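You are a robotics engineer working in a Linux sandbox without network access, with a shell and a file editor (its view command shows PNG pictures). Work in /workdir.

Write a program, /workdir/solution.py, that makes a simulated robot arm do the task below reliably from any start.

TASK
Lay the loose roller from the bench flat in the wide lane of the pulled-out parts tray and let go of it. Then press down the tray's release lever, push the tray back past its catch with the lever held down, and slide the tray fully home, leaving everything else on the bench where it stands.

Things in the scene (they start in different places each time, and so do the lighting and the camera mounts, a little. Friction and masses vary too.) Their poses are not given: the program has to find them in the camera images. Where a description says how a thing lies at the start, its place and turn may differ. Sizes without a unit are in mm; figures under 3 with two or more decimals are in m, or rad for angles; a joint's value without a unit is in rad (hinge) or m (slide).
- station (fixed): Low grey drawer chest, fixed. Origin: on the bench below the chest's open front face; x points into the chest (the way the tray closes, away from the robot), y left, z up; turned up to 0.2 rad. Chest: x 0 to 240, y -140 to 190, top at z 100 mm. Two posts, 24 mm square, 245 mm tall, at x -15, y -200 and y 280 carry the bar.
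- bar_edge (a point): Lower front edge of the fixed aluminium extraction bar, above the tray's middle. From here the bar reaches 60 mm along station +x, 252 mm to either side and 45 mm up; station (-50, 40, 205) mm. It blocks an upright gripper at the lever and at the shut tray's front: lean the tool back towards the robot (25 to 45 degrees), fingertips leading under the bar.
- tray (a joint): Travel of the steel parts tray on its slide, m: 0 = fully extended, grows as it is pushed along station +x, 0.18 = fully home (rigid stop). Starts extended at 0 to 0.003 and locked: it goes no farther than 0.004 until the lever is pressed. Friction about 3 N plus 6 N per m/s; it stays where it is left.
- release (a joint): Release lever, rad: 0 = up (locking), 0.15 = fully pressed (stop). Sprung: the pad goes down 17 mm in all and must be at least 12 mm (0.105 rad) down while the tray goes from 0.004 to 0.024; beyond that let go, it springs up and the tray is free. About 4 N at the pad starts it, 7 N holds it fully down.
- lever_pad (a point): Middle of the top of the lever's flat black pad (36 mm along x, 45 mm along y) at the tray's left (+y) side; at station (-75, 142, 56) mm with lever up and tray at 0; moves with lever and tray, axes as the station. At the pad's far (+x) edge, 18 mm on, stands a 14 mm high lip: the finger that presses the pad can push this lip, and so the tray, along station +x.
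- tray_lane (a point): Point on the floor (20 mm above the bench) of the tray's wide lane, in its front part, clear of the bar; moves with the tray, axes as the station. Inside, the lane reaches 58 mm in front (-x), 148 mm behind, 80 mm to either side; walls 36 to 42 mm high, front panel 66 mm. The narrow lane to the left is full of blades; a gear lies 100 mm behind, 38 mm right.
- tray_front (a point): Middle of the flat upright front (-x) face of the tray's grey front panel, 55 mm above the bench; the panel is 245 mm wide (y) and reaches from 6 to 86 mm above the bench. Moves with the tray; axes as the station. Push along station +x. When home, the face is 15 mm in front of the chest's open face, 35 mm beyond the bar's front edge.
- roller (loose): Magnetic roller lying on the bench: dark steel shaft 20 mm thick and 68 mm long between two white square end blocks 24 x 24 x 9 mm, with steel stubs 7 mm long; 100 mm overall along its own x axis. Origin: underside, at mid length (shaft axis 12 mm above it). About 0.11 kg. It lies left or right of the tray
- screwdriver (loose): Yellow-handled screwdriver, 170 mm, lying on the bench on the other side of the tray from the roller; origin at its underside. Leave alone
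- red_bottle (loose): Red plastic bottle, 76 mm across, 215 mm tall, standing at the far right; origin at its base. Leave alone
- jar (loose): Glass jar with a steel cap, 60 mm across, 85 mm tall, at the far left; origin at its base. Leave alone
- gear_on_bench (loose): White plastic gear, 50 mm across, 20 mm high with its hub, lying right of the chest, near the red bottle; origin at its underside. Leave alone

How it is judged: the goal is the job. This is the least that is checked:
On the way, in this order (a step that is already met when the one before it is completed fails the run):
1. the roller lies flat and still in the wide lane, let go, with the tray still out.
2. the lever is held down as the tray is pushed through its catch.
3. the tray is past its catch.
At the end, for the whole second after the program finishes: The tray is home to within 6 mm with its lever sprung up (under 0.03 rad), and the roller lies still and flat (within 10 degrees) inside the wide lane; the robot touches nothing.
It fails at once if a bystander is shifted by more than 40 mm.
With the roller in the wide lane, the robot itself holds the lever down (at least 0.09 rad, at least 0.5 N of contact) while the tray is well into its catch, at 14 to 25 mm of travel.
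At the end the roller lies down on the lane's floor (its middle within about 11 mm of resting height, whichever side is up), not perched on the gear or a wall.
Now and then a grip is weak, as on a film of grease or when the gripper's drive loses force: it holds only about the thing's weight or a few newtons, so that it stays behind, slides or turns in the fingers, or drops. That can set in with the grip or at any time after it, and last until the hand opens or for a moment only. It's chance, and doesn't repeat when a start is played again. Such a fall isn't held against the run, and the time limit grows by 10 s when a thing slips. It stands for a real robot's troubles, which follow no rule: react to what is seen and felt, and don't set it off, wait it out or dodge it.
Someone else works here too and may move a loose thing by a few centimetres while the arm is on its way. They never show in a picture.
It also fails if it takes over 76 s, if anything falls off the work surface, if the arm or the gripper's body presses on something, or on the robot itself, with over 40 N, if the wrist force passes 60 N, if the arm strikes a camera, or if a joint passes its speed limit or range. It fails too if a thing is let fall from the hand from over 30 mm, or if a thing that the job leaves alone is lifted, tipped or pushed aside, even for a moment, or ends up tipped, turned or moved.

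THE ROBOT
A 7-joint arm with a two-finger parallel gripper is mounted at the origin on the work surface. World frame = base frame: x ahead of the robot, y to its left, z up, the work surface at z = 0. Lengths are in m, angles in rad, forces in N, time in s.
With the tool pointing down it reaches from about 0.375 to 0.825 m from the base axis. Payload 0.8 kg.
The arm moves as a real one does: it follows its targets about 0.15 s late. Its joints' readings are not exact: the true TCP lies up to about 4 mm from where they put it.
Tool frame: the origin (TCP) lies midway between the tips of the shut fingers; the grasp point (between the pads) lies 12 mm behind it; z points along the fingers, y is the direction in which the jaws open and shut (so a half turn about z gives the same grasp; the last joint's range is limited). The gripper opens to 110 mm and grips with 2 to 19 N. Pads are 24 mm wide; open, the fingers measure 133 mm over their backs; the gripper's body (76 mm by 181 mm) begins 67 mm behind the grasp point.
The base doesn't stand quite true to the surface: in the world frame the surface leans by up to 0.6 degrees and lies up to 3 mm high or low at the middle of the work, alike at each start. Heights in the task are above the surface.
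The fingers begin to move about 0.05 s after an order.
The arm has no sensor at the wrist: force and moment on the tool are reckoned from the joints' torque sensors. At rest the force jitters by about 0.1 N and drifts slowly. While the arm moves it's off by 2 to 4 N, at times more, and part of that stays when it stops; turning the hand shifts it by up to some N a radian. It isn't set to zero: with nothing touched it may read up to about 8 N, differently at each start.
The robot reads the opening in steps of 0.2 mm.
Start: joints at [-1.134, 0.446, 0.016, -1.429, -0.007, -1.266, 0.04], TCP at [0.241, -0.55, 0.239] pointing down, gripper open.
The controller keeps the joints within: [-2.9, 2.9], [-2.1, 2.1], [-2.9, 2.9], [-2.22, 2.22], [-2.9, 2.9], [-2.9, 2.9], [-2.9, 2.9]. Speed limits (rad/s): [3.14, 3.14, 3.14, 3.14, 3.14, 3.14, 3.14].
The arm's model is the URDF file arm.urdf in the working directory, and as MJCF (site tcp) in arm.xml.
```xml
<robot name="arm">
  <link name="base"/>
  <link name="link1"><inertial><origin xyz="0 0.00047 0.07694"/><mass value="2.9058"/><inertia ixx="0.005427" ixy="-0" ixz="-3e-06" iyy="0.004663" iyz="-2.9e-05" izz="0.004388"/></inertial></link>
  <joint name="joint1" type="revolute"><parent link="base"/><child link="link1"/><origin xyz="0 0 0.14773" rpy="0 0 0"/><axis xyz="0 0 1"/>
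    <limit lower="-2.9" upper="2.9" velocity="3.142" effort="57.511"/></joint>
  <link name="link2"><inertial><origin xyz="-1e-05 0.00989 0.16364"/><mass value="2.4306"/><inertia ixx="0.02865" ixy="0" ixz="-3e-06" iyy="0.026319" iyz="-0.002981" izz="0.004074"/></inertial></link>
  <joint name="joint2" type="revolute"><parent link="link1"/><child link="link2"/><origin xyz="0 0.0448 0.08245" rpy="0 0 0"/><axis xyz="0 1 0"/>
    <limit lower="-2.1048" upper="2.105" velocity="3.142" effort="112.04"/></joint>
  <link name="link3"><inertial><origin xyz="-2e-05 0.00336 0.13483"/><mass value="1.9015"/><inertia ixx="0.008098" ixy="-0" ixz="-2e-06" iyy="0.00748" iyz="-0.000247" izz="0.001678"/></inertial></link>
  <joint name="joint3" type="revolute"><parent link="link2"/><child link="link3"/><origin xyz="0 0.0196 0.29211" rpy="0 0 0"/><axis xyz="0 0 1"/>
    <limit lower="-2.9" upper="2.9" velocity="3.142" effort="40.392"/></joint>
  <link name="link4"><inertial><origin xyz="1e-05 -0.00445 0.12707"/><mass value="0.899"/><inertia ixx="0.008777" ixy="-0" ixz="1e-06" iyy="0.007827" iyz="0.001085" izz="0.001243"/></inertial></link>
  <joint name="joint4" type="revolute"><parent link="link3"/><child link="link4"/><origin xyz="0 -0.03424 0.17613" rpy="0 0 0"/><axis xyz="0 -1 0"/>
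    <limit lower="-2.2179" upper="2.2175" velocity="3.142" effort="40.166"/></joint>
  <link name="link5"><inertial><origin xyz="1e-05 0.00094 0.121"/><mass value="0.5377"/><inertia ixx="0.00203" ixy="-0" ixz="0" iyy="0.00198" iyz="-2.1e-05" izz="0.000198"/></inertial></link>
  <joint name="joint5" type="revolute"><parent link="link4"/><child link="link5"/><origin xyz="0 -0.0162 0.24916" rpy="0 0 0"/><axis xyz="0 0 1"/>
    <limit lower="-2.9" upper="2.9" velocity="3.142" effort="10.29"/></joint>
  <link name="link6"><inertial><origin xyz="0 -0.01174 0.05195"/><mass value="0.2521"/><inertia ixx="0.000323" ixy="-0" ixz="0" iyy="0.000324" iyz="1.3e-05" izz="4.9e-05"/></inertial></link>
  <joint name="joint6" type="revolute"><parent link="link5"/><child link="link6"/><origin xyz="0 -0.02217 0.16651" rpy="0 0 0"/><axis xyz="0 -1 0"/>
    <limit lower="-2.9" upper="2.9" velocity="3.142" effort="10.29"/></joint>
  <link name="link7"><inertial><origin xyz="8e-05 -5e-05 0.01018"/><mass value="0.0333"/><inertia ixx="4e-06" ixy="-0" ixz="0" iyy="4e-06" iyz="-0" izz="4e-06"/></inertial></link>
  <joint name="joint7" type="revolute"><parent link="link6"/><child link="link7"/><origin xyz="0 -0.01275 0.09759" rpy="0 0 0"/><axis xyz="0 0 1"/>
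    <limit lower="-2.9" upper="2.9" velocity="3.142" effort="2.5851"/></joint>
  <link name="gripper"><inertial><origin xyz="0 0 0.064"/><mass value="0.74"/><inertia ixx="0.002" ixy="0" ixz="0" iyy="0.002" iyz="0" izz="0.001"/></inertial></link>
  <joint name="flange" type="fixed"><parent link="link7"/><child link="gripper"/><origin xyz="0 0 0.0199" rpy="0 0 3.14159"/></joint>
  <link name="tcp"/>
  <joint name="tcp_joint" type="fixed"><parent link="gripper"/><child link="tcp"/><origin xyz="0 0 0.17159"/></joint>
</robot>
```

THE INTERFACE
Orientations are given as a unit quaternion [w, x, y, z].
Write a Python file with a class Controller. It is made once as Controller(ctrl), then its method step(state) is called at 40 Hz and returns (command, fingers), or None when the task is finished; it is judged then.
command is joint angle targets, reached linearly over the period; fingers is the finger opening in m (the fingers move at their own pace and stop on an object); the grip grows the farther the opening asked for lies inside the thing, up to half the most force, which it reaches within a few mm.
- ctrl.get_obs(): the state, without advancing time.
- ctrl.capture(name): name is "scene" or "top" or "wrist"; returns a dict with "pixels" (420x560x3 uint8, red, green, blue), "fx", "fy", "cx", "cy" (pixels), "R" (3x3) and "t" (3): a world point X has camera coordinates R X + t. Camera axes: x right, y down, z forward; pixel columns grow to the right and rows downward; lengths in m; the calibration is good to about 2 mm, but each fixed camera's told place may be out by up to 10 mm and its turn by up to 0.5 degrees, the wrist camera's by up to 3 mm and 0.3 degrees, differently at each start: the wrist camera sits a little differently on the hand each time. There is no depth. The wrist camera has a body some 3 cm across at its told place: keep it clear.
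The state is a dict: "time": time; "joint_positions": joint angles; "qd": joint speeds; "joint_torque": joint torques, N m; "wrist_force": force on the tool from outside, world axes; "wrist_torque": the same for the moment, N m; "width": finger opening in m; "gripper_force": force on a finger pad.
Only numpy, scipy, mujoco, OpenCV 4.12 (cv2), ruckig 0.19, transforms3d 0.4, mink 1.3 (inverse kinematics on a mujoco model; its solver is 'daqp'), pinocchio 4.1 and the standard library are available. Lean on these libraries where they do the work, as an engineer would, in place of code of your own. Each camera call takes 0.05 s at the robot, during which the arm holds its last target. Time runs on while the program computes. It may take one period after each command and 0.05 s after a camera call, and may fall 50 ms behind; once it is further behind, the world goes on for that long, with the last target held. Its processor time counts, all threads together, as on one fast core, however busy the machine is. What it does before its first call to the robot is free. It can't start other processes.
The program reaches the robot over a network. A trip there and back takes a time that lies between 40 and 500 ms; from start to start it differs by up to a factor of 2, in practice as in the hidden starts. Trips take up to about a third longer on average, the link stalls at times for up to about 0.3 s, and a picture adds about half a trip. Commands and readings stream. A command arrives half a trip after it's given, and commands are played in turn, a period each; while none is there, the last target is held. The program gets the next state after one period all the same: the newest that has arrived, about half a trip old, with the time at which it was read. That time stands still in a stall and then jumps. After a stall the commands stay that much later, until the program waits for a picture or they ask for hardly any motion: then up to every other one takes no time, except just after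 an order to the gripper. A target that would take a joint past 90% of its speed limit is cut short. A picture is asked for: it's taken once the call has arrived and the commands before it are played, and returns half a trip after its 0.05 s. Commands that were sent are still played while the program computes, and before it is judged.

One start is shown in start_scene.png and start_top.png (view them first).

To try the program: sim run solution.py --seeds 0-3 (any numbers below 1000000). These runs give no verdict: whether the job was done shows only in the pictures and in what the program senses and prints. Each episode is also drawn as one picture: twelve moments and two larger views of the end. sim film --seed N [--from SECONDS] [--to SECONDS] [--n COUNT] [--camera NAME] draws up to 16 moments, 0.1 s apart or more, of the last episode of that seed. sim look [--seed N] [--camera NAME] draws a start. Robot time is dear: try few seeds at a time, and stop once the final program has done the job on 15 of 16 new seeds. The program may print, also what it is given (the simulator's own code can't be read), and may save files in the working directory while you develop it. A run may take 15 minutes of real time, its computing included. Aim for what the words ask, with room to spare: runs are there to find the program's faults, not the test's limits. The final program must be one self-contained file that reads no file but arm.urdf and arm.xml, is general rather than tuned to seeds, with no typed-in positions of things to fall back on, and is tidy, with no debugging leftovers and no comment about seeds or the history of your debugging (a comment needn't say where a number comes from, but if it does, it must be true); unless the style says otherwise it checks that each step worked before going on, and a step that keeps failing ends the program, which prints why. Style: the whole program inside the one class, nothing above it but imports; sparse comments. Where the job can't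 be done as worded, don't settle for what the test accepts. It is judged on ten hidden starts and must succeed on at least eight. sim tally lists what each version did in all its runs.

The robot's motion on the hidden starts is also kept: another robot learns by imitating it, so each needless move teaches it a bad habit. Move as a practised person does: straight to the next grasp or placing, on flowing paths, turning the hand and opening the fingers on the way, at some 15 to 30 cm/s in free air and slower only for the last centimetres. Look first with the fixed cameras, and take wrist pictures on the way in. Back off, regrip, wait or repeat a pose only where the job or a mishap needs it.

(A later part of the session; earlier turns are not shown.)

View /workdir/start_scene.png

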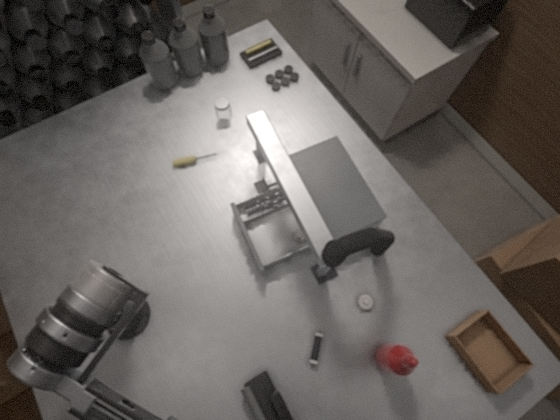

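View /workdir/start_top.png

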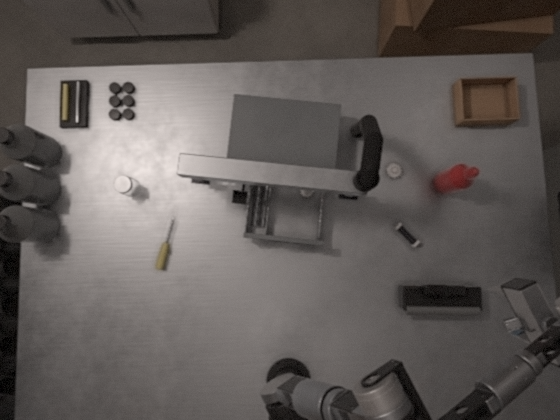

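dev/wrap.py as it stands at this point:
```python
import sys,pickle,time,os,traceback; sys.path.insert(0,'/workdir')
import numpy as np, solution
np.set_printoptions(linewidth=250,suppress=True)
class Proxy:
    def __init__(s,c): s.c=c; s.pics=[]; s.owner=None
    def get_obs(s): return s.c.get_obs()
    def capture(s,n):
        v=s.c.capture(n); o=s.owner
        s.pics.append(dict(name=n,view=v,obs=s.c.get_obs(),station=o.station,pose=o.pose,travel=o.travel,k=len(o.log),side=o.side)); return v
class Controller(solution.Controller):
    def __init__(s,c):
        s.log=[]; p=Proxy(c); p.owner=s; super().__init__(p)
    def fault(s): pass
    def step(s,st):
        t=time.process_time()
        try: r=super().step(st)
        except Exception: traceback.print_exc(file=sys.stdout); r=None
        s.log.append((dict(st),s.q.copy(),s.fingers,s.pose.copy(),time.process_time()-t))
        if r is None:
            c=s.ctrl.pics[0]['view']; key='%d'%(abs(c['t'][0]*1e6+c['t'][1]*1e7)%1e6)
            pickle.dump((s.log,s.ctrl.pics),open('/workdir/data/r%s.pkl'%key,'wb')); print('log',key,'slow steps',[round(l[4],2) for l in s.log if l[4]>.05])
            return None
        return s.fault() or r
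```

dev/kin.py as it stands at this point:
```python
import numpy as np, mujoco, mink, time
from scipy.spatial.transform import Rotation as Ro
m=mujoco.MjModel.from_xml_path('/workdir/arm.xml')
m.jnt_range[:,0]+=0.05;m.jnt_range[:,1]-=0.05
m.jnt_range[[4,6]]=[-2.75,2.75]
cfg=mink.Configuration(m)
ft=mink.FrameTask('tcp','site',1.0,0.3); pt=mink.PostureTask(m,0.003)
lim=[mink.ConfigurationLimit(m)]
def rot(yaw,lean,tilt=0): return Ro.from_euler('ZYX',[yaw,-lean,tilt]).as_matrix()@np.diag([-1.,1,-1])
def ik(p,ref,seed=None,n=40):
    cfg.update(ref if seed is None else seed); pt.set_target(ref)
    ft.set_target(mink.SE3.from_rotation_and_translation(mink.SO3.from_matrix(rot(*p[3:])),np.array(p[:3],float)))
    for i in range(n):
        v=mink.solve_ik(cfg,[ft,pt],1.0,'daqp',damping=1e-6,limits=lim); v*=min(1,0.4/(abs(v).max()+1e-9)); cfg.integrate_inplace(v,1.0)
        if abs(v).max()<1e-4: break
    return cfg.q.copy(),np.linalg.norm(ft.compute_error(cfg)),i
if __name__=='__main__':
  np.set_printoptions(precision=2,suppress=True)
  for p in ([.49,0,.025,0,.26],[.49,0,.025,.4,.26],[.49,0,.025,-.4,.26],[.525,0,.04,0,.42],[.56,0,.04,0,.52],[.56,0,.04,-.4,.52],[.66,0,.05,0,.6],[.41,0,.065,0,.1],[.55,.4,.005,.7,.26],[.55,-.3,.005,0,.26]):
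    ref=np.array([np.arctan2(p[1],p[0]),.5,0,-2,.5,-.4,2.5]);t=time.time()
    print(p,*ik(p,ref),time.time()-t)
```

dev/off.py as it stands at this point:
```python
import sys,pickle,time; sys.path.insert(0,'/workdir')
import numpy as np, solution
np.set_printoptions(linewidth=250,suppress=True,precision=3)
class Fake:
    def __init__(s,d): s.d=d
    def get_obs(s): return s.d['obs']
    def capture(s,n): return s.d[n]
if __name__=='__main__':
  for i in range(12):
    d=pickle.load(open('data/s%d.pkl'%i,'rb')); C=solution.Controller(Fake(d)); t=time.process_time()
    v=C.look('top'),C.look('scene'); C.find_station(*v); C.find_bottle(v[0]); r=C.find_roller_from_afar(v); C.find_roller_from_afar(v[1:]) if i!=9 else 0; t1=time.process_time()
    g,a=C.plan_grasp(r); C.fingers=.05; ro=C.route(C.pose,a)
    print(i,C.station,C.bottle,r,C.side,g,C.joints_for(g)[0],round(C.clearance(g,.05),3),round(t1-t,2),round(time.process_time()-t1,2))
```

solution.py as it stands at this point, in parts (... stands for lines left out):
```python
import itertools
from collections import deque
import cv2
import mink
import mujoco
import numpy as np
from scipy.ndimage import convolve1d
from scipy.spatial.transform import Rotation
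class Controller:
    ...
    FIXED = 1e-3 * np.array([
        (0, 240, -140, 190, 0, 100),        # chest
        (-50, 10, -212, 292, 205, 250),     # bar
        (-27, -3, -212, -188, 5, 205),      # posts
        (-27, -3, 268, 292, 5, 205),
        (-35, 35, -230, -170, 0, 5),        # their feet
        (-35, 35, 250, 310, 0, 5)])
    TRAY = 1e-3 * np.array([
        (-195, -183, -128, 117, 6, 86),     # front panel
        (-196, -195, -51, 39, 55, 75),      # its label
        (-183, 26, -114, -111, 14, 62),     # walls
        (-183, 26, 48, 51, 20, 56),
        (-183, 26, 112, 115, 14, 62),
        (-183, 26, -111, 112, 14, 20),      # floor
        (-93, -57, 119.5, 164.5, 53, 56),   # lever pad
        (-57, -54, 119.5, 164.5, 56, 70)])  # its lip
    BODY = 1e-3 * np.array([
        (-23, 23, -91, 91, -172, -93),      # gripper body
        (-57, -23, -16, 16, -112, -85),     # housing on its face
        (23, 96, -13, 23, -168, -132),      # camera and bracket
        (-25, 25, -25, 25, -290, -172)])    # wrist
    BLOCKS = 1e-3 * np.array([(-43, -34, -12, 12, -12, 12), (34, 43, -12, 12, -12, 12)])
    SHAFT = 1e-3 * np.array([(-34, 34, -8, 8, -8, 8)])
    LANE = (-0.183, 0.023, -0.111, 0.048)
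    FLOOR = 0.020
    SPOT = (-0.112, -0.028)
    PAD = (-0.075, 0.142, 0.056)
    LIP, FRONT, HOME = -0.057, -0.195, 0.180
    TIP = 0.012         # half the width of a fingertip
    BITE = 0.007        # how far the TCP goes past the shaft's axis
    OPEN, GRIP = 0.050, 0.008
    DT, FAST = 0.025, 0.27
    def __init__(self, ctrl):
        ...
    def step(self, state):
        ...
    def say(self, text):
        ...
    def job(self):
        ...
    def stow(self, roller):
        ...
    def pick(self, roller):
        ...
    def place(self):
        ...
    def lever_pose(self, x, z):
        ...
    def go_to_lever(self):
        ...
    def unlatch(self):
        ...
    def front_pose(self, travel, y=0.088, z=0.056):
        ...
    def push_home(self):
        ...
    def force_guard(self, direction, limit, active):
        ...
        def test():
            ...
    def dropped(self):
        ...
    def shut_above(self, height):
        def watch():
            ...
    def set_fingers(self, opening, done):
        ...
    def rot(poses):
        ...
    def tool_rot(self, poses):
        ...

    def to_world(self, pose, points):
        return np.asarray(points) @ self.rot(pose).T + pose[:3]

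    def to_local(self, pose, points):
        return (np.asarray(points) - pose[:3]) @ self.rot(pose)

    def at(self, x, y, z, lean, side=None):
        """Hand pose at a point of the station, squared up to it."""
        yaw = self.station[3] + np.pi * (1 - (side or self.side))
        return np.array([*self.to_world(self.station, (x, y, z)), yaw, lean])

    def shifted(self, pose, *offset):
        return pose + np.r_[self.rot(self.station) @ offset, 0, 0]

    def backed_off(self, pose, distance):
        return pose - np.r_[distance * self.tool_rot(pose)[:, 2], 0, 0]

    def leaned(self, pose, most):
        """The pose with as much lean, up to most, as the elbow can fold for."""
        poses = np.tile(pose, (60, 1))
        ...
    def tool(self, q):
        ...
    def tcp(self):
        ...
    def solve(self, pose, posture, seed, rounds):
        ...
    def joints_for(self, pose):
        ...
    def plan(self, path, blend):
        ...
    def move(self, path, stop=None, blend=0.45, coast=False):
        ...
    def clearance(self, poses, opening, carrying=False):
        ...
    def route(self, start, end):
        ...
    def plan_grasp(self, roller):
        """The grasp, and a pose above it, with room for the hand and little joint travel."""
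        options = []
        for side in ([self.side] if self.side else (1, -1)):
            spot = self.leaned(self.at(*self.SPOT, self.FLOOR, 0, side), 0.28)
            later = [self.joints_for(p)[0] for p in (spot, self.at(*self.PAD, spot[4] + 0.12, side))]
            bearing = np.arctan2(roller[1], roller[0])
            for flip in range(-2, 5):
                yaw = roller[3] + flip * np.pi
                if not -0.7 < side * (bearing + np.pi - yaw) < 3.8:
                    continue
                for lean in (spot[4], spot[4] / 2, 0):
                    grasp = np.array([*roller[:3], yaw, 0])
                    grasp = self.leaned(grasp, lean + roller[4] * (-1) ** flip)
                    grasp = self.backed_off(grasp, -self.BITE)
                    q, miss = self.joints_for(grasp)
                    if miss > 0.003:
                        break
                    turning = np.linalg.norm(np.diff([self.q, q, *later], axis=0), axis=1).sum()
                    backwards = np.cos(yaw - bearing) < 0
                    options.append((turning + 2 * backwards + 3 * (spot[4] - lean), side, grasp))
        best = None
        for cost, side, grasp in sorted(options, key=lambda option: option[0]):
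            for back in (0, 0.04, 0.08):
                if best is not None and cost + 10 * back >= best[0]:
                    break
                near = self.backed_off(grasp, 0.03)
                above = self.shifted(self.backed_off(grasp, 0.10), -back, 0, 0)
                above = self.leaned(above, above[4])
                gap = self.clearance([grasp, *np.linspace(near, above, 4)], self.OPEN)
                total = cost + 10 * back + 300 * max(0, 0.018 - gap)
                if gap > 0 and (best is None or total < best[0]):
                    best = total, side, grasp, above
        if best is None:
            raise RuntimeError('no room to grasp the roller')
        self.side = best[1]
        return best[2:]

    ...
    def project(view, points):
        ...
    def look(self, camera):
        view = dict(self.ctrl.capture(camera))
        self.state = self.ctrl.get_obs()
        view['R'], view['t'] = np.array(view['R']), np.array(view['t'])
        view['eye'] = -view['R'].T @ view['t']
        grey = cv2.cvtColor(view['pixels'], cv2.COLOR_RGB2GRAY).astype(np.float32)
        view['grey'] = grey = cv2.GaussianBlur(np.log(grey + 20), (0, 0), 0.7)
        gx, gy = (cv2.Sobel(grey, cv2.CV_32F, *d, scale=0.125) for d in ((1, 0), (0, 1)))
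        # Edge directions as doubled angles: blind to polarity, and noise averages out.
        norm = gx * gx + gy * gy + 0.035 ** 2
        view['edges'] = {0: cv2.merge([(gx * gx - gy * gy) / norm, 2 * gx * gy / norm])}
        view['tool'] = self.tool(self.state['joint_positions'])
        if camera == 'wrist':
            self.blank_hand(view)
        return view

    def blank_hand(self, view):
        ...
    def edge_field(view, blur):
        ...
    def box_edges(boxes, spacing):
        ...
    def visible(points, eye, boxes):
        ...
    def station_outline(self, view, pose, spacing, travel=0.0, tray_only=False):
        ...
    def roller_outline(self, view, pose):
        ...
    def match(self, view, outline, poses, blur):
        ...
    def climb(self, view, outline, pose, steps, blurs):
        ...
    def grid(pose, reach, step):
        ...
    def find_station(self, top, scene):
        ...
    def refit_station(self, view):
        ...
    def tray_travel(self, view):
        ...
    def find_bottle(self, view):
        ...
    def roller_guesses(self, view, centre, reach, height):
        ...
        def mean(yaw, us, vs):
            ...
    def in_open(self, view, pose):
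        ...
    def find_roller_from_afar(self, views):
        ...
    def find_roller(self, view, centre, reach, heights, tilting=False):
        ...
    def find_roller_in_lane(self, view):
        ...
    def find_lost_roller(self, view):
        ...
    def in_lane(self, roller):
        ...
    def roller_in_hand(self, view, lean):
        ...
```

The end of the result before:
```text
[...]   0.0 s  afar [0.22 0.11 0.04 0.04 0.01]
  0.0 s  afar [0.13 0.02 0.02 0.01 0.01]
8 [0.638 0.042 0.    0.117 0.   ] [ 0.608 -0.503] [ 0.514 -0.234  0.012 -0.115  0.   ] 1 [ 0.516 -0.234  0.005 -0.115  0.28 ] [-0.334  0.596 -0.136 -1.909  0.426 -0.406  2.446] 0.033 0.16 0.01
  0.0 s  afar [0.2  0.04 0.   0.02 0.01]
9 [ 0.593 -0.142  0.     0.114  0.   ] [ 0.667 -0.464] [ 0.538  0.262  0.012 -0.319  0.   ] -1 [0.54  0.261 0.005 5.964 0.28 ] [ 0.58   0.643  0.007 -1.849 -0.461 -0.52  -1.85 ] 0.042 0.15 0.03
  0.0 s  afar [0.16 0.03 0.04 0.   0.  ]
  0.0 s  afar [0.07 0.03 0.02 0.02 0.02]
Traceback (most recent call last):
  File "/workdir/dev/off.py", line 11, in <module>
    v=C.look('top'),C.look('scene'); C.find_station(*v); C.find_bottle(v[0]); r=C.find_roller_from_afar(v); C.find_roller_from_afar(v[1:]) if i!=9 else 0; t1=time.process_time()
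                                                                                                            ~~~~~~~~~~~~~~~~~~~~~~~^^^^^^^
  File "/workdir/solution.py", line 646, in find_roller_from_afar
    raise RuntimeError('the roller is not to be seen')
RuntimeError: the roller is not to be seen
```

```bash
cd /workdir; sim run dev/wrap.py --seeds 0-1
```

```text
seed 0: ran (1.87 s, 0.17 s of it while the program computed)
  peaks (forces smoothed over 0.04 s; joint_speed as a share of its limit): {'wrist_N': 0.06, 'joint_speed': 0.0}
  printed:
      0.3 s  afar [0.16 0.02 0.02 0.   0.01]
    Giving up: a pose is out of reach
    log 494996 slow steps [0.19]
seed 1: ran (23.04 s, 0.23 s of it while the program computed)
  peaks (forces smoothed over 0.04 s; joint_speed as a share of its limit): {'wrist_N': 47.31, 'joint_speed': 0.46}
  printed:
      0.3 s  afar [0.18 0.01 0.01 0.02 0.01]
      2.7 s  roller [ 0.5186 -0.292   0.0088  0.04    0.    ] local [-0.1952 -0.2569  0.0088] 0.32 [0.31 0.04 0.02 0.01]
      6.6 s  station [ 0.6691 -0.0094 -0.0005  0.184   0.    ] [ 4.5 -5.  -0.5  4.   0. ] 0.25 n=414
      6.6 s  in hand 0.11 -0.018 0.002 0.4 [ 0.06  0.04  0.04  0.   -0.   -0.02 -0.02  0.05 -0.    0.04  0.04  0.06  0.04  0.07  0.06  0.07  0.07  0.07  0.07  0.11  0.07  0.09  0.08  0.1   0.11  0.09  0.06  0.05  0.05  0.08  0.04]
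     10.1 s  station [ 0.6691 -0.0094 -0.0045  0.186   0.    ] [ 0.  0. -4.  2.  0.] 0.25 n=366
     10.1 s  roller [ 0.5889 -0.0632  0.0214  0.2295  0.075 ] local [-0.0887 -0.038   0.0259] 0.19 [0.17 0.07 0.07 0.09]
     10.1 s  the roller lies in the lane
     11.5 s  lever stop felt True -0.1
     12.7 s  the tray is at 129 mm
     15.6 s  home stop felt False 12.7
     16.4 s  the tray is at 98 mm
     18.3 s  home stop felt False 12.7
     19.0 s  the tray is at 97 mm
     20.9 s  home stop felt False 12.4
     21.7 s  the tray is at 97 mm
    Giving up: the tray does not go home
    log 455203 slow steps [0.18, 0.07]
seed 1 drawn, picture: /workdir/pics/film_15_1.png
2 run
```

```bash
cd /workdir; cat > dev/show.py <<'E'
import sys,pickle,cv2,numpy as np
log,pics=pickle.load(open('data/r%s.pkl'%sys.argv[1],'rb'))
W=[(255*(p['view']['pixels'][:,:,::-1]/255)**.7).astype(np.uint8) for p in pics if p['name']=='wrist'][:12]
W+=[W[0]*0]*(-len(W)%3)
cv2.imwrite('pics/w.png',np.vstack([np.hstack(W[i:i+3]) for i in range(0,len(W),3)]))
E
cat > dev/tr.py <<'E'
import sys; sys.path.insert(0,'dev')
import pickle,numpy as np,mujoco
from kin import m
log,pics=pickle.load(open('data/r%s.pkl'%sys.argv[1],'rb'))
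D=mujoco.MjData(m)
def fk(q): D.qpos[:]=q; mujoco.mj_kinematics(m,D); return D.site_xpos[0].copy()
np.set_printoptions(precision=1,suppress=True,linewidth=200)
st=pics[-1]['station'];c,s=np.cos(st[3]),np.sin(st[3]);R=np.array([[c,-s,0],[s,c,0],[0,0,1]])
for s,q,f,p,_ in log[::int(sys.argv[4])]:
    if float(sys.argv[2])<=s['time']<=float(sys.argv[3]): print('%.2f'%s['time'],(fk(q)-st[:3])@R*1e3,(fk(s['joint_positions'])-st[:3])@R*1e3,'%.2f'%p[4],s['wrist_force']@R,'%.0f %.1f %.1f'%(f*1e3,s['width']*1e3,s['gripper_force']))
E
python dev/show.py 455203; python dev/tr.py 455203 2.5 16.5 4
```

View /workdir/pics/w.png

View /workdir/pics/film_15_1.png

```text
2.51 [-239.6 -230.7  105.9] [-251.5 -242.2  114.1] 0.28 [-8.5  2.7 -3.4] 50 50.0 0.0
2.82 [-239.3 -230.9  105.3] [-238.3 -231.6  108.9] 0.28 [-8.2  2.5 -3.6] 50 50.0 0.0
2.92 [-237.1 -232.1  100.6] [-238.9 -231.8  108.4] 0.28 [-8.9  2.2 -3.3] 50 50.0 0.0
3.02 [-231.9 -235.    89.4] [-239.2 -231.7  107.3] 0.28 [-8.6  2.2 -1.7] 50 50.0 0.0
3.12 [-224.7 -238.9   74.2] [-238.7 -232.   104.3] 0.28 [-7.3  2.4 -1.8] 50 50.0 0.0
3.22 [-217.3 -243.    58.4] [-237.9 -233.1   95.5] 0.28 [-6.9  2.  -0.8] 50 50.0 0.0
3.32 [-210.7 -246.6   44. ] [-234.4 -235.9   82.6] 0.28 [-9.1  2.2 -0.8] 50 50.0 0.0
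3.42 [-206.3 -248.7   33.4] [-226.7 -239.4   68.4] 0.28 [-6.8  2.8 -1.8] 50 50.0 0.0
3.52 [-204.  -249.4   26.4] [-219.5 -242.7   53.2] 0.28 [-5.7  3.7 -2.9] 50 50.0 0.0
3.62 [-202.3 -249.6   20.6] [-213.5 -245.2   39.9] 0.28 [-6.8  0.6 -3.6] 50 50.0 0.0
3.72 [-200.7 -249.9   14.9] [-208.  -246.6   30.8] 0.28 [-7.5  2.2 -3.7] 50 50.0 0.0
3.82 [-199.3 -250.1   10. ] [-204.3 -247.7   24.7] 0.28 [-7.4  4.1 -4.3] 50 50.0 0.0
3.92 [-198.5 -250.2    7.3] [-202.  -248.7   19.3] 0.28 [-7.4  2.  -1.1] 50 50.0 0.0
4.02 [-198.3 -250.2    6.6] [-200.4 -249.4   14. ] 0.28 [-8.4  2.4 -2. ] 50 50.0 0.0
4.12 [-198.3 -250.2    6.5] [-199.3 -249.8    9.7] 0.28 [-6.6  2.2 -3.6] 8 50.0 0.0
4.22 [-198.3 -250.2    6.5] [-198.7 -250.     7.4] 0.28 [-8.   1.3 -3.8] 8 50.0 0.0
4.32 [-198.3 -250.2    6.5] [-198.5 -250.2    6.8] 0.28 [-7.9  2.1 -2.8] 8 45.2 0.1
4.42 [-198.3 -250.2    6.5] [-198.3 -250.4    6.8] 0.28 [-8.7  2.3 -3.5] 8 32.4 0.0
4.52 [-198.3 -250.2    6.5] [-198.2 -250.5    6.8] 0.28 [-8.5  1.2 -4.4] 8 19.8 9.6
4.62 [-198.4 -250.2    6.9] [-198.3 -250.5    6.8] 0.28 [-8.8  2.  -3.6] 8 19.8 9.5
4.72 [-199.2 -250.1    9.8] [-198.2 -250.5    6.8] 0.28 [-8.8  2.2 -3.6] 8 19.8 9.5
4.82 [-201.6 -249.8   18.1] [-198.3 -250.5    6.8] 0.28 [-8.7  2.3 -3.6] 8 19.8 9.5
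4.92 [-205.8 -249.1   33.1] [-198.4 -250.3    6.8] 0.28 [-8.8  1.3 -3.2] 8 19.8 9.5
5.02 [-211.4 -248.3   52.7] [-199.  -248.8    9.4] 0.28 [-7.   1.1 -3.7] 8 19.8 9.5
5.12 [-217.3 -247.1   73.6] [-199.5 -248.8   20.8] 0.28 [-5.9  2.8 -2.5] 8 19.8 9.5
5.22 [-221.5 -241.9   91.9] [-204.6 -250.    38.3] 0.28 [-6.1  2.9 -3.8] 8 19.8 9.5
5.32 [-221.7 -226.8  103.6] [-210.5 -250.    58.3] 0.28 [-6.6  2.6 -2.2] 8 19.8 9.5
5.42 [-218.3 -203.1  109.6] [-215.8 -248.3   78.5] 0.28 [-7.3 -0.2 -3.2] 8 19.8 9.5
5.52 [-213.9 -176.9  114. ] [-218.7 -240.9   95.2] 0.28 [-6.5  1.1 -2.7] 8 19.8 9.5
5.62 [-208.4 -151.1  117.8] [-218.  -224.2  106. ] 0.28 [-9.4  0.2 -3.2] 8 19.8 9.5
5.72 [-199.1 -126.6  120.1] [-214.9 -200.   112.1] 0.28 [-8.6  0.4 -4.2] 8 19.8 9.5
5.82 [-185.5 -103.8  120.6] [-210.2 -173.9  116.5] 0.28 [-7.8  1.3 -4.2] 8 19.8 9.5
5.92 [-170.   -81.7  120.3] [-203.5 -148.4  119.9] 0.28 [-8.9  2.2 -2.3] 8 19.8 9.5
6.02 [-154.5  -59.7  120. ] [-193.2 -124.3  121.8] 0.28 [-6.4  1.5 -5.1] 8 19.8 9.5
6.12 [-140.2  -39.4  119.8] [-180.4 -100.9  122.6] 0.28 [-8.7 -0.  -3.8] 8 19.8 9.5
6.22 [-131.   -26.2  119.6] [-168.2  -77.3  121.7] 0.28 [-7.8  1.2 -2.7] 8 19.8 9.5
6.32 [-127.9  -21.8  119.5] [-153.7  -55.6  121.3] 0.28 [-7.7  2.5 -3. ] 8 19.8 9.5
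6.42 [-127.7  -21.5  119.5] [-140.8  -37.2  121.1] 0.28 [-6.8  2.1 -3.8] 8 19.8 9.5
6.78 [-127.3  -21.6  118.9] [-128.7  -22.3  119.9] 0.28 [-6.4  1.2 -2.6] 8 19.8 9.5
6.88 [-124.4  -22.2  114.5] [-128.4  -22.2  119.7] 0.28 [-6.1  1.9 -2.9] 8 19.8 9.5
6.97 [-117.6  -23.7  103.9] [-127.9  -22.1  119.4] 0.28 [-5.4  1.8 -2.4] 8 19.8 9.5
7.08 [-108.7  -25.7   89.9] [-126.3  -22.7  117.5] 0.28 [-7.5 -0.4 -3.2] 8 19.8 9.5
7.17 [-102.   -27.1   77.9] [-121.7  -23.3  111. ] 0.28 [-8.7  0.9 -3.2] 8 19.8 9.5
7.28 [-99.2 -27.7  70.1] [-114.5  -25.    99.5] 0.28 [-7.   0.7 -2.8] 8 19.8 9.5
7.38 [-98.9 -27.8  64.7] [-107.5  -27.2   86.4] 0.28 [-6.5 -1.2 -2. ] 8 19.8 9.5
7.47 [-98.8 -27.8  59.7] [-102.4  -27.7   75.7] 0.28 [-8.5  1.1 -4.4] 8 19.8 9.5
7.58 [-98.3 -27.8  54.8] [-100.   -27.7   68.5] 0.28 [-7.6  0.9 -2.2] 8 19.8 9.5
7.67 [-97.4 -27.8  49.8] [-98.4 -28.   64. ] 0.28 [-6.   0.2 -3.2] 8 19.8 9.5
7.78 [-96.5 -27.8  44.9] [-97.  -28.4  60. ] 0.28 [-6.   0.6 -1.3] 8 19.8 9.5
7.88 [-95.5 -27.8  40.1] [-95.8 -28.5  55.4] 0.28 [-6.2  0.2 -3.4] 8 19.8 9.5
7.97 [-94.6 -27.8  35.9] [-94.9 -28.6  50.4] 0.28 [-5.4 -1.2 -2.1] 8 19.8 9.5
8.07 [-94.2 -27.8  33.7] [-94.1 -28.5  45.3] 0.28 [-7.   2.3 -1.7] 8 19.8 9.5
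8.18 [-94.1 -27.8  33.1] [-93.5 -28.4  40.3] 0.28 [-5.7  0.8 -1.7] 8 19.8 9.5
8.28 [-94.1 -27.8  33.1] [-93.8 -28.   36.1] 0.28 [-8.8  0.6 -3.2] 42 19.8 9.5
8.38 [-94.1 -27.8  33.1] [-93.9 -27.9  34. ] 0.28 [-8.3 -0.4 -2.2] 42 19.8 9.5
8.47 [-94.1 -27.8  33.1] [-93.7 -28.   33.6] 0.28 [-8.3  0.5 -1.7] 42 24.5 0.0
8.57 [-94.1 -27.8  33.1] [-93.6 -28.   33.6] 0.28 [-8.5  0.3 -1.5] 42 37.1 0.0
8.68 [-94.1 -27.8  34.7] [-93.6 -28.   33.6] 0.28 [-8.5  0.6 -1.3] 42 41.4 0.0
8.78 [-94.3 -27.7  40.9] [-93.6 -28.   33.6] 0.28 [-8.6  0.6 -1.6] 42 41.9 0.0
8.88 [-96.6 -26.7  53. ] [-93.6 -28.   33.6] 0.28 [-8.4  0.5 -1.3] 42 41.9 0.0
8.97 [-103.   -24.    69.4] [-95.2 -27.3  33.8] 0.28 [-8.4  1.8 -3.6] 42 42.1 0.0
9.07 [-111.   -17.4   86.3] [-96.3 -25.9  40.6] 0.28 [-7.  -1.  -3.9] 42 42.1 0.0
9.18 [-115.7   -2.6   98.1] [-98.4 -25.   55.4] 0.29 [-6.3  0.2 -2.5] 42 42.1 0.0
9.28 [-116.1   20.8  104. ] [-104.2  -21.9   72.7] 0.32 [-8.3  2.  -4.9] 0 42.1 0.0
9.38 [-114.9   47.3  107.6] [-110.   -13.4   88.2] 0.34 [-8.1 -1.6 -2.6] 0 42.1 0.0
9.47 [-113.6   73.8  111.2] [-113.7    3.1   98.7] 0.37 [-6.9 -0.7 -2.1] 0 39.7 0.0
9.57 [-112.5   95.8  114.1] [-114.2   26.5  104.4] 0.39 [-6.2  1.8 -1.3] 0 27.8 0.0
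9.68 [-111.9  107.5  115.6] [-113.6   52.8  108.1] 0.40 [-6.2  1.3 -3.9] 0 13.9 0.0
9.78 [-111.8  110.2  116. ] [-112.7   78.   111.3] 0.40 [-11.    0.8  -2.7] 0 2.4 0.0
10.08 [-111.8  110.2  116. ] [-111.6  110.3  116.2] 0.40 [-6.5 -0.3 -2.4] 0 0.5 0.0
10.18 [-109.6  112.2  113.4] [-111.6  110.   116.5] 0.41 [-5.8 -0.3 -2.2] 0 0.5 0.0
10.28 [-101.9  119.4  104. ] [-111.6  109.7  116.6] 0.44 [-6.4 -0.7 -2.8] 0 0.5 0.0
10.38 [-92.  128.4  92.1] [-110.3  109.   116.7] 0.49 [-7.4 -0.3 -1.7] 0 0.5 0.0
10.48 [-82.6 137.1  80.5] [-105.   112.4  113. ] 0.53 [-6.3  1.6  0.2] 0 0.5 0.0
10.58 [-77.5 141.6  72.1] [-97.  120.7 103.3] 0.55 [-6.9  1.4 -3.8] 0 0.5 0.0
10.68 [-76.7 142.   66.7] [-88.1 130.   91.6] 0.55 [-8.3  0.1 -3.5] 0 0.5 0.0
10.78 [-76.3 142.   61.8] [-81.5 137.5  80.7] 0.55 [-5.8  0.9 -2.5] 0 0.5 0.0
10.88 [-76.  142.   56.8] [-78.3 140.6  73.1] 0.55 [-5.   0.3 -3.9] 0 0.5 0.0
10.98 [-75.6 142.   51.8] [-76.7 141.1  67.6] 0.55 [-7.4  1.2 -3.4] 0 0.5 0.0
11.08 [-75.3 142.   47.4] [-76.1 141.2  62.1] 0.55 [-9.7  1.7  0.2] 0 0.5 1.9
11.18 [-75.2 142.   45. ] [-75.7 141.2  56.7] 0.55 [-9.9  0.5  1.6] 0 0.5 2.3
11.28 [-75.2 142.   43.4] [-75.  141.2  51.7] 0.55 [-10.7  -2.2   0.8] 0 0.5 2.6
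11.38 [-75.2 142.   41.9] [-74.5 141.2  48.1] 0.55 [-7.9  0.4  2.5] 0 0.5 2.9
11.48 [-75.2 142.   40.8] [-74.  141.1  46.2] 0.55 [-11.3  -0.7   8.2] 0 0.5 5.9
11.58 [-74.9 142.   41.6] [-72.5 141.1  46.1] 0.55 [-9.5  0.4  9.2] 0 0.5 6.7
11.68 [-72.1 142.   43.8] [-71.3 141.1  46. ] 0.55 [-10.6  -0.4  11.1] 0 0.5 8.0
11.78 [-66.5 142.   44.2] [-70.9 141.   46. ] 0.55 [-10.3   0.   10.9] 0 0.5 8.1
11.88 [-60.5 142.   44.2] [-71.  141.2  46.1] 0.55 [-8.7 -1.8  9.7] 0 0.5 7.4
11.98 [-54.5 142.   44.2] [-69.7 141.1  45.9] 0.55 [-12.4  -0.9  12.7] 0 0.5 8.7
12.08 [-48.5 142.   44.2] [-64.7 141.1  46. ] 0.55 [-11.7  -0.8  12.2] 0 0.5 7.8
12.18 [-42.5 142.   44.2] [-58.8 141.1  46.1] 0.55 [-11.1   0.   10.4] 0 0.5 7.7
12.28 [-36.5 142.   44.2] [-52.7 141.1  46.1] 0.55 [-12.2   1.1  13. ] 0 0.5 7.7
12.38 [-32.  142.   44.2] [-46.7 141.   46.2] 0.55 [-11.6   0.   10.8] 0 0.5 7.7
12.48 [-31.2 142.   44.2] [-40.7 141.   46.2] 0.55 [-11.6   1.5  12.8] 0 0.5 7.7
12.78 [-31.2 142.   44.5] [-30.5 141.   46.3] 0.55 [-12.5   2.3  11.9] 0 0.5 7.3
12.88 [-31.2 142.   48.2] [-30.4 141.   46.3] 0.55 [-12.1   2.   11.9] 0 0.5 7.4
12.98 [-31.2 142.   56.7] [-30.4 141.   46.4] 0.55 [-11.3   1.6  11.2] 0 0.5 7.1
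13.08 [-33.4 143.4  65.2] [-30.6 141.1  46.7] 0.56 [-7.2  1.5  5.8] 0 0.5 4.0
13.18 [-44.  149.6  68.1] [-31.1 141.1  49. ] 0.58 [-6.5  0.3  2.3] 0 0.5 2.9
13.28 [-61.  154.5  66.2] [-32.  141.3  55.6] 0.58 [-4.9  0.6  1.8] 0 0.5 2.4
13.38 [-78.4 152.2  63.3] [-33.9 142.3  64. ] 0.55 [-3.8 -1.7  0.9] 0 0.5 1.8
13.48 [-94.6 147.2  60.3] [-48.1 147.2  64.9] 0.51 [-6.9  2.  -3.3] 0 0.5 0.0
13.58 [-103.5  137.1   57.4] [-66.7 151.8  61.4] 0.49 [-8.6  0.4 -4.2] 0 0.5 0.0
13.68 [-103.7  121.1   54.5] [-82.8 152.5  59.1] 0.49 [-8.1  2.5 -3.5] 0 0.5 0.0
13.78 [-101.   104.7   51.8] [-95.5 145.9  57.9] 0.50 [-7.8  0.8 -5.5] 0 0.5 0.0
13.88 [-95.5  95.1  50.3] [-101.7  132.    56.3] 0.51 [-8.5  1.1 -4.1] 0 0.5 0.0
13.98 [-87.2  91.9  49.9] [-101.2  125.8   54.4] 0.53 [-12.4  20.3  13.2] 0 0.5 9.9
14.08 [-78.3  89.9  49.7] [-95.  126.   54.5] 0.55 [-10.8  31.5  20.6] 0 0.5 15.7
14.18 [-67.6  88.5  49.4] [-87.8 126.1  54.7] 0.58 [-8.5 33.8 20.9] 0 0.5 17.5
14.28 [-53.5  88.   49.1] [-80.8 126.2  55. ] 0.61 [-14.4  36.1  16.8] 0 0.5 18.1
14.38 [-41.5  88.   48.8] [-71.8 126.2  55.3] 0.64 [-14.   35.7  18.9] 0 0.5 18.4
14.48 [-36.3  88.   48.7] [-59.9 126.1  55.5] 0.65 [-13.5  35.2  19.3] 0 0.5 18.1
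14.58 [-34.   88.   48.7] [-46.4 126.1  55.9] 0.65 [-9.1 34.4 21. ] 0 0.5 24.0
14.68 [-31.8  88.   48.7] [-36.5 126.1  56.3] 0.66 [-9.1 33.7 22.6] 0 0.5 32.4
14.78 [-29.6  88.   48.6] [-31.3 126.1  56.6] 0.66 [-10.5  32.4  22.8] 0 0.5 32.8
14.88 [-27.4  88.   48.6] [-28.4 126.1  56.8] 0.66 [-10.8  34.2  22.5] 0 0.5 32.7
14.98 [-25.2  88.   48.6] [-26. 126.  57.] 0.67 [-11.   32.   23.1] 0 0.5 32.6
15.08 [-23.   88.   48.6] [-23.7 126.   57.1] 0.67 [-11.4  30.9  22.8] 0 0.5 32.5
15.18 [-20.8  88.   48.5] [-21.4 126.   57.2] 0.67 [-11.5  31.   23.4] 0 0.5 32.4
15.28 [-18.6  88.   48.5] [-19.  126.   57.4] 0.68 [-11.4  32.3  21.5] 0 0.5 32.3
15.38 [-16.6  88.   48.5] [-16.7 126.   57.5] 0.68 [-10.4  30.7  22.7] 0 0.5 32.2
15.48 [-15.5  88.   48.5] [-14.4 126.   57.6] 0.68 [-10.7  30.5  23.6] 0 0.5 32.1
15.58 [-15.3  88.   48.5] [-12.2 126.   57.8] 0.68 [-11.6  30.3  21.8] 0 0.5 32.1
15.68 [-16.   88.   48.7] [-11.  126.   57.8] 0.68 [-17.5  31.   27.8] 0 0.5 36.1
15.78 [-23.2  88.   50.8] [-10.8 126.   57.7] 0.68 [-19.3  31.1  28.5] 0 0.5 37.0
15.88 [-36.9  88.   54.9] [-10.8 126.   57.8] 0.68 [-20.   31.3  28.3] 0 0.5 37.3
15.98 [-49.7  88.   58.8] [-10.9 126.   58. ] 0.68 [-7.5 31.4 13.5] 0 0.5 32.3
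16.08 [-55.   88.   60.4] [-18.3 126.   58.2] 0.68 [-0.9 30.   5.9] 0 0.5 26.1
16.18 [-55.3  88.   60.5] [-34.2 126.   58. ] 0.68 [-5.8 33.6  0.9] 0 0.5 20.9
16.49 [-56.5  88.   60. ] [-54.8 126.1  57.7] 0.67 [-5.  33.1 -4.7] 0 0.5 17.5
```

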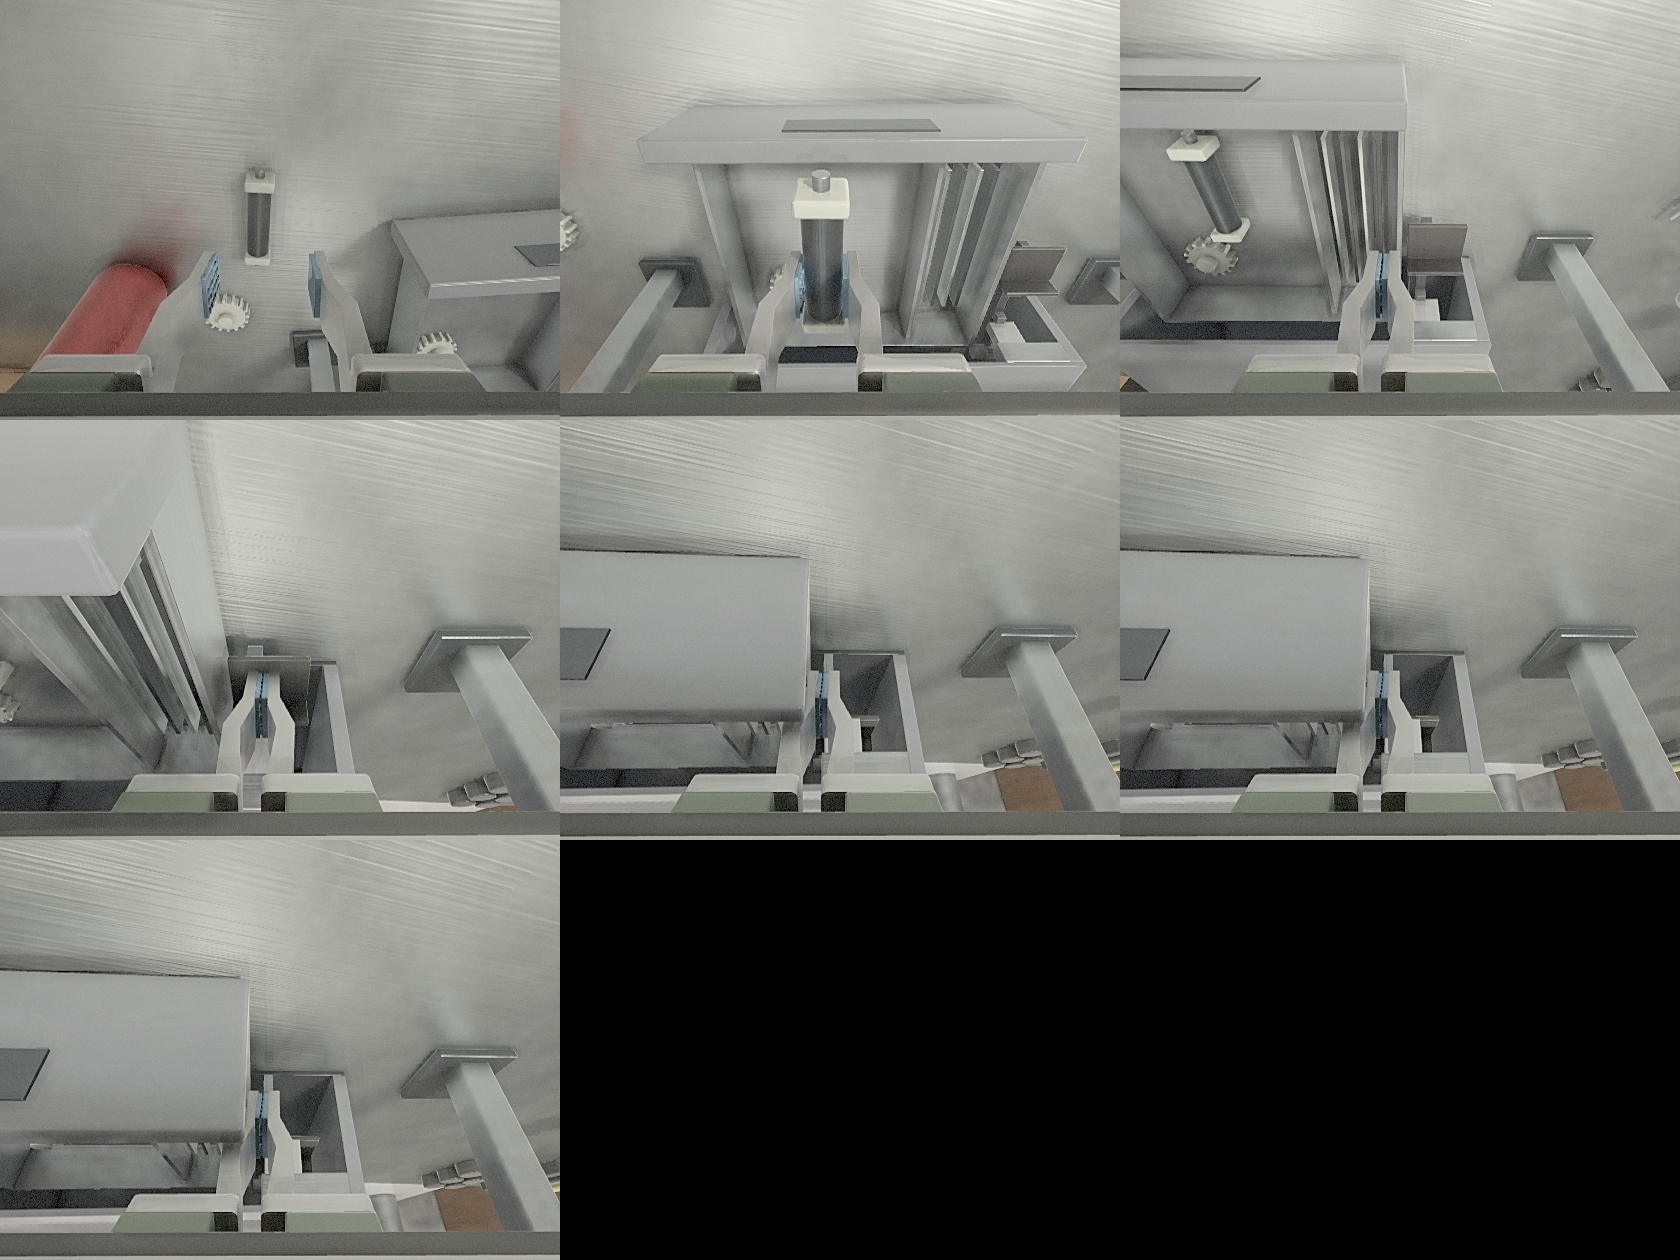

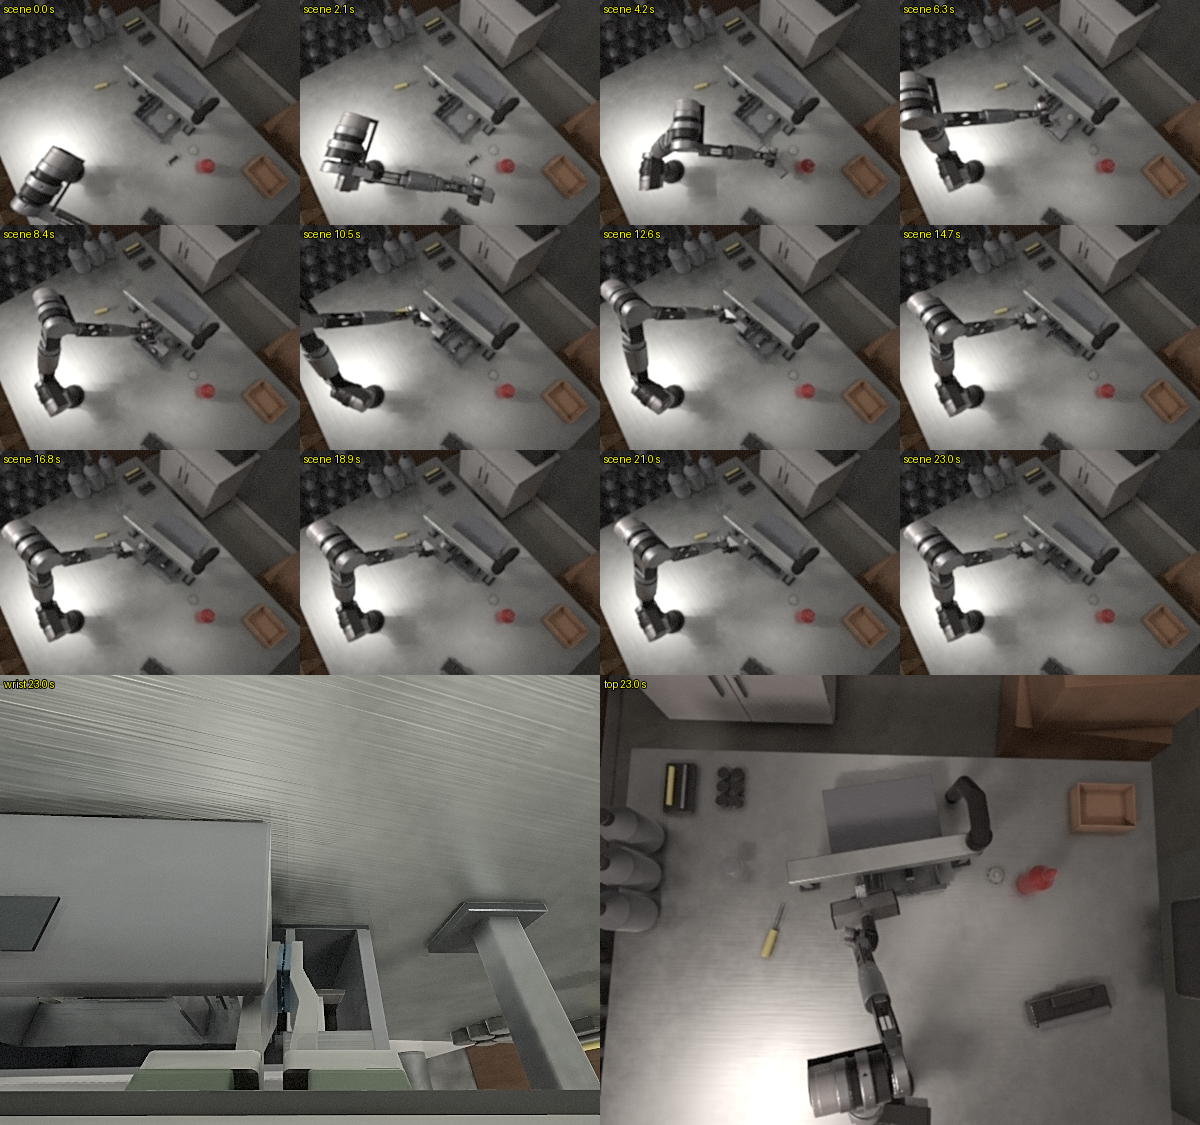

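```bash
cd /workdir; cat > dev/p1.py <<'E'
import re
s=open('solution.py').read()
def rep(a,b):
    global s
    assert s.count(a)==1,(s.count(a),a); s=s.replace(a,b)
def fn(name,new):
    global s
    m=re.search(r'    def %s\(.*?(?=\n    (def |@|# [A-Z]\w+\n)|\Z)'%name,s,re.S); s=s[:m.start()]+new.strip('\n')+'\n'+s[m.end():]
if __name__=='__main__':
  rep("""    LANE = (""","""    CAMERA = (0.0784, 0.0054, -0.1505), Rotation.from_euler('YZ', (-0.2951, np.pi / 2)).as_matrix()

    LANE = (""")
  rep("""        view['tool'] = self.tool(self.state['joint_positions'])
        if camera == 'wrist':
""","""        if camera == 'wrist':
            turn = (self.CAMERA[1] @ view['R']).T
            view['tool'] = view['eye'] - turn @ self.CAMERA[0], turn
""")
  fn('at','''
    def at(self, x, y, z, lean, side=None):
        """Hand pose at a point of the station: square to it, or nearly if the wrist runs out of turn."""
        side = side or self.side
        position = self.to_world(self.station, (x, y, z))
        yaw = self.station[3] + np.pi * (1 - side)
        roll = side * (np.arctan2(position[1], position[0]) + np.pi - yaw)
        return np.array([*position, yaw + side * np.clip(roll - 2.95, 0, 0.3), lean])
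''')
  rep("""                    turning = np.linalg.norm(np.diff([self.q, q, *later], axis=0), axis=1).sum()
""","""                    turning = np.linalg.norm(np.diff([self.q, q, *later], axis=0), axis=1).sum()
                    turning += 0.25 * (abs(yaw - self.pose[3]) + abs(spot[3] - yaw))
""")
  open('solution.py','w').write(s)
E
python dev/p1.py; cat > dev/t2.py <<'E'
import sys; sys.path.insert(0,'dev')
from off import *
d=pickle.load(open('data/s0.pkl','rb')); C=solution.Controller(Fake(d))
v=C.look('wrist'); print(v['tool'],C.tool(C.q))
v=C.look('top'),C.look('scene'); C.find_station(*v); r=C.find_roller_from_afar(v)
for side in(1,-1):
  C.side=side; g,a=C.plan_grasp(r); C.fingers=.05
  for p,_ in C.route(C.pose,a): print(p,C.joints_for(p))
E
python dev/t2.py
```

```text
(array([ 0.241, -0.549,  0.238]), array([[ 0.402, -0.916,  0.001],
       [-0.916, -0.402,  0.002],
       [-0.002, -0.002, -1.   ]])) (array([ 0.241, -0.549,  0.238]), array([[ 0.401, -0.916, -0.   ],
       [-0.916, -0.401,  0.001],
       [-0.002, -0.   , -1.   ]]))
  0.0 s  afar [0.16 0.04 0.02 0.01 0.03]
[ 0.332 -0.131  0.17   1.341  0.14 ] (array([-0.36 ,  0.067, -0.073, -2.111,  0.169, -0.999,  1.274]), np.float64(4.2524774288936605e-05))
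[0.423 0.286 0.101 0.698 0.28 ] (array([ 0.971,  0.399, -0.424, -1.978,  0.369, -0.544,  2.75 ]), np.float64(0.00026751711886023095))
[ 0.332 -0.131  0.17   4.482  0.14 ] (array([-0.192,  0.034, -0.014, -2.174, -0.172, -0.944, -1.445]), np.float64(4.3802272189326916e-05))
[0.423 0.286 0.101 6.981 0.28 ] (array([-0.05 ,  0.286,  0.821, -2.174, -0.446, -0.549, -2.75 ]), np.float64(0.02609339148538327))
```

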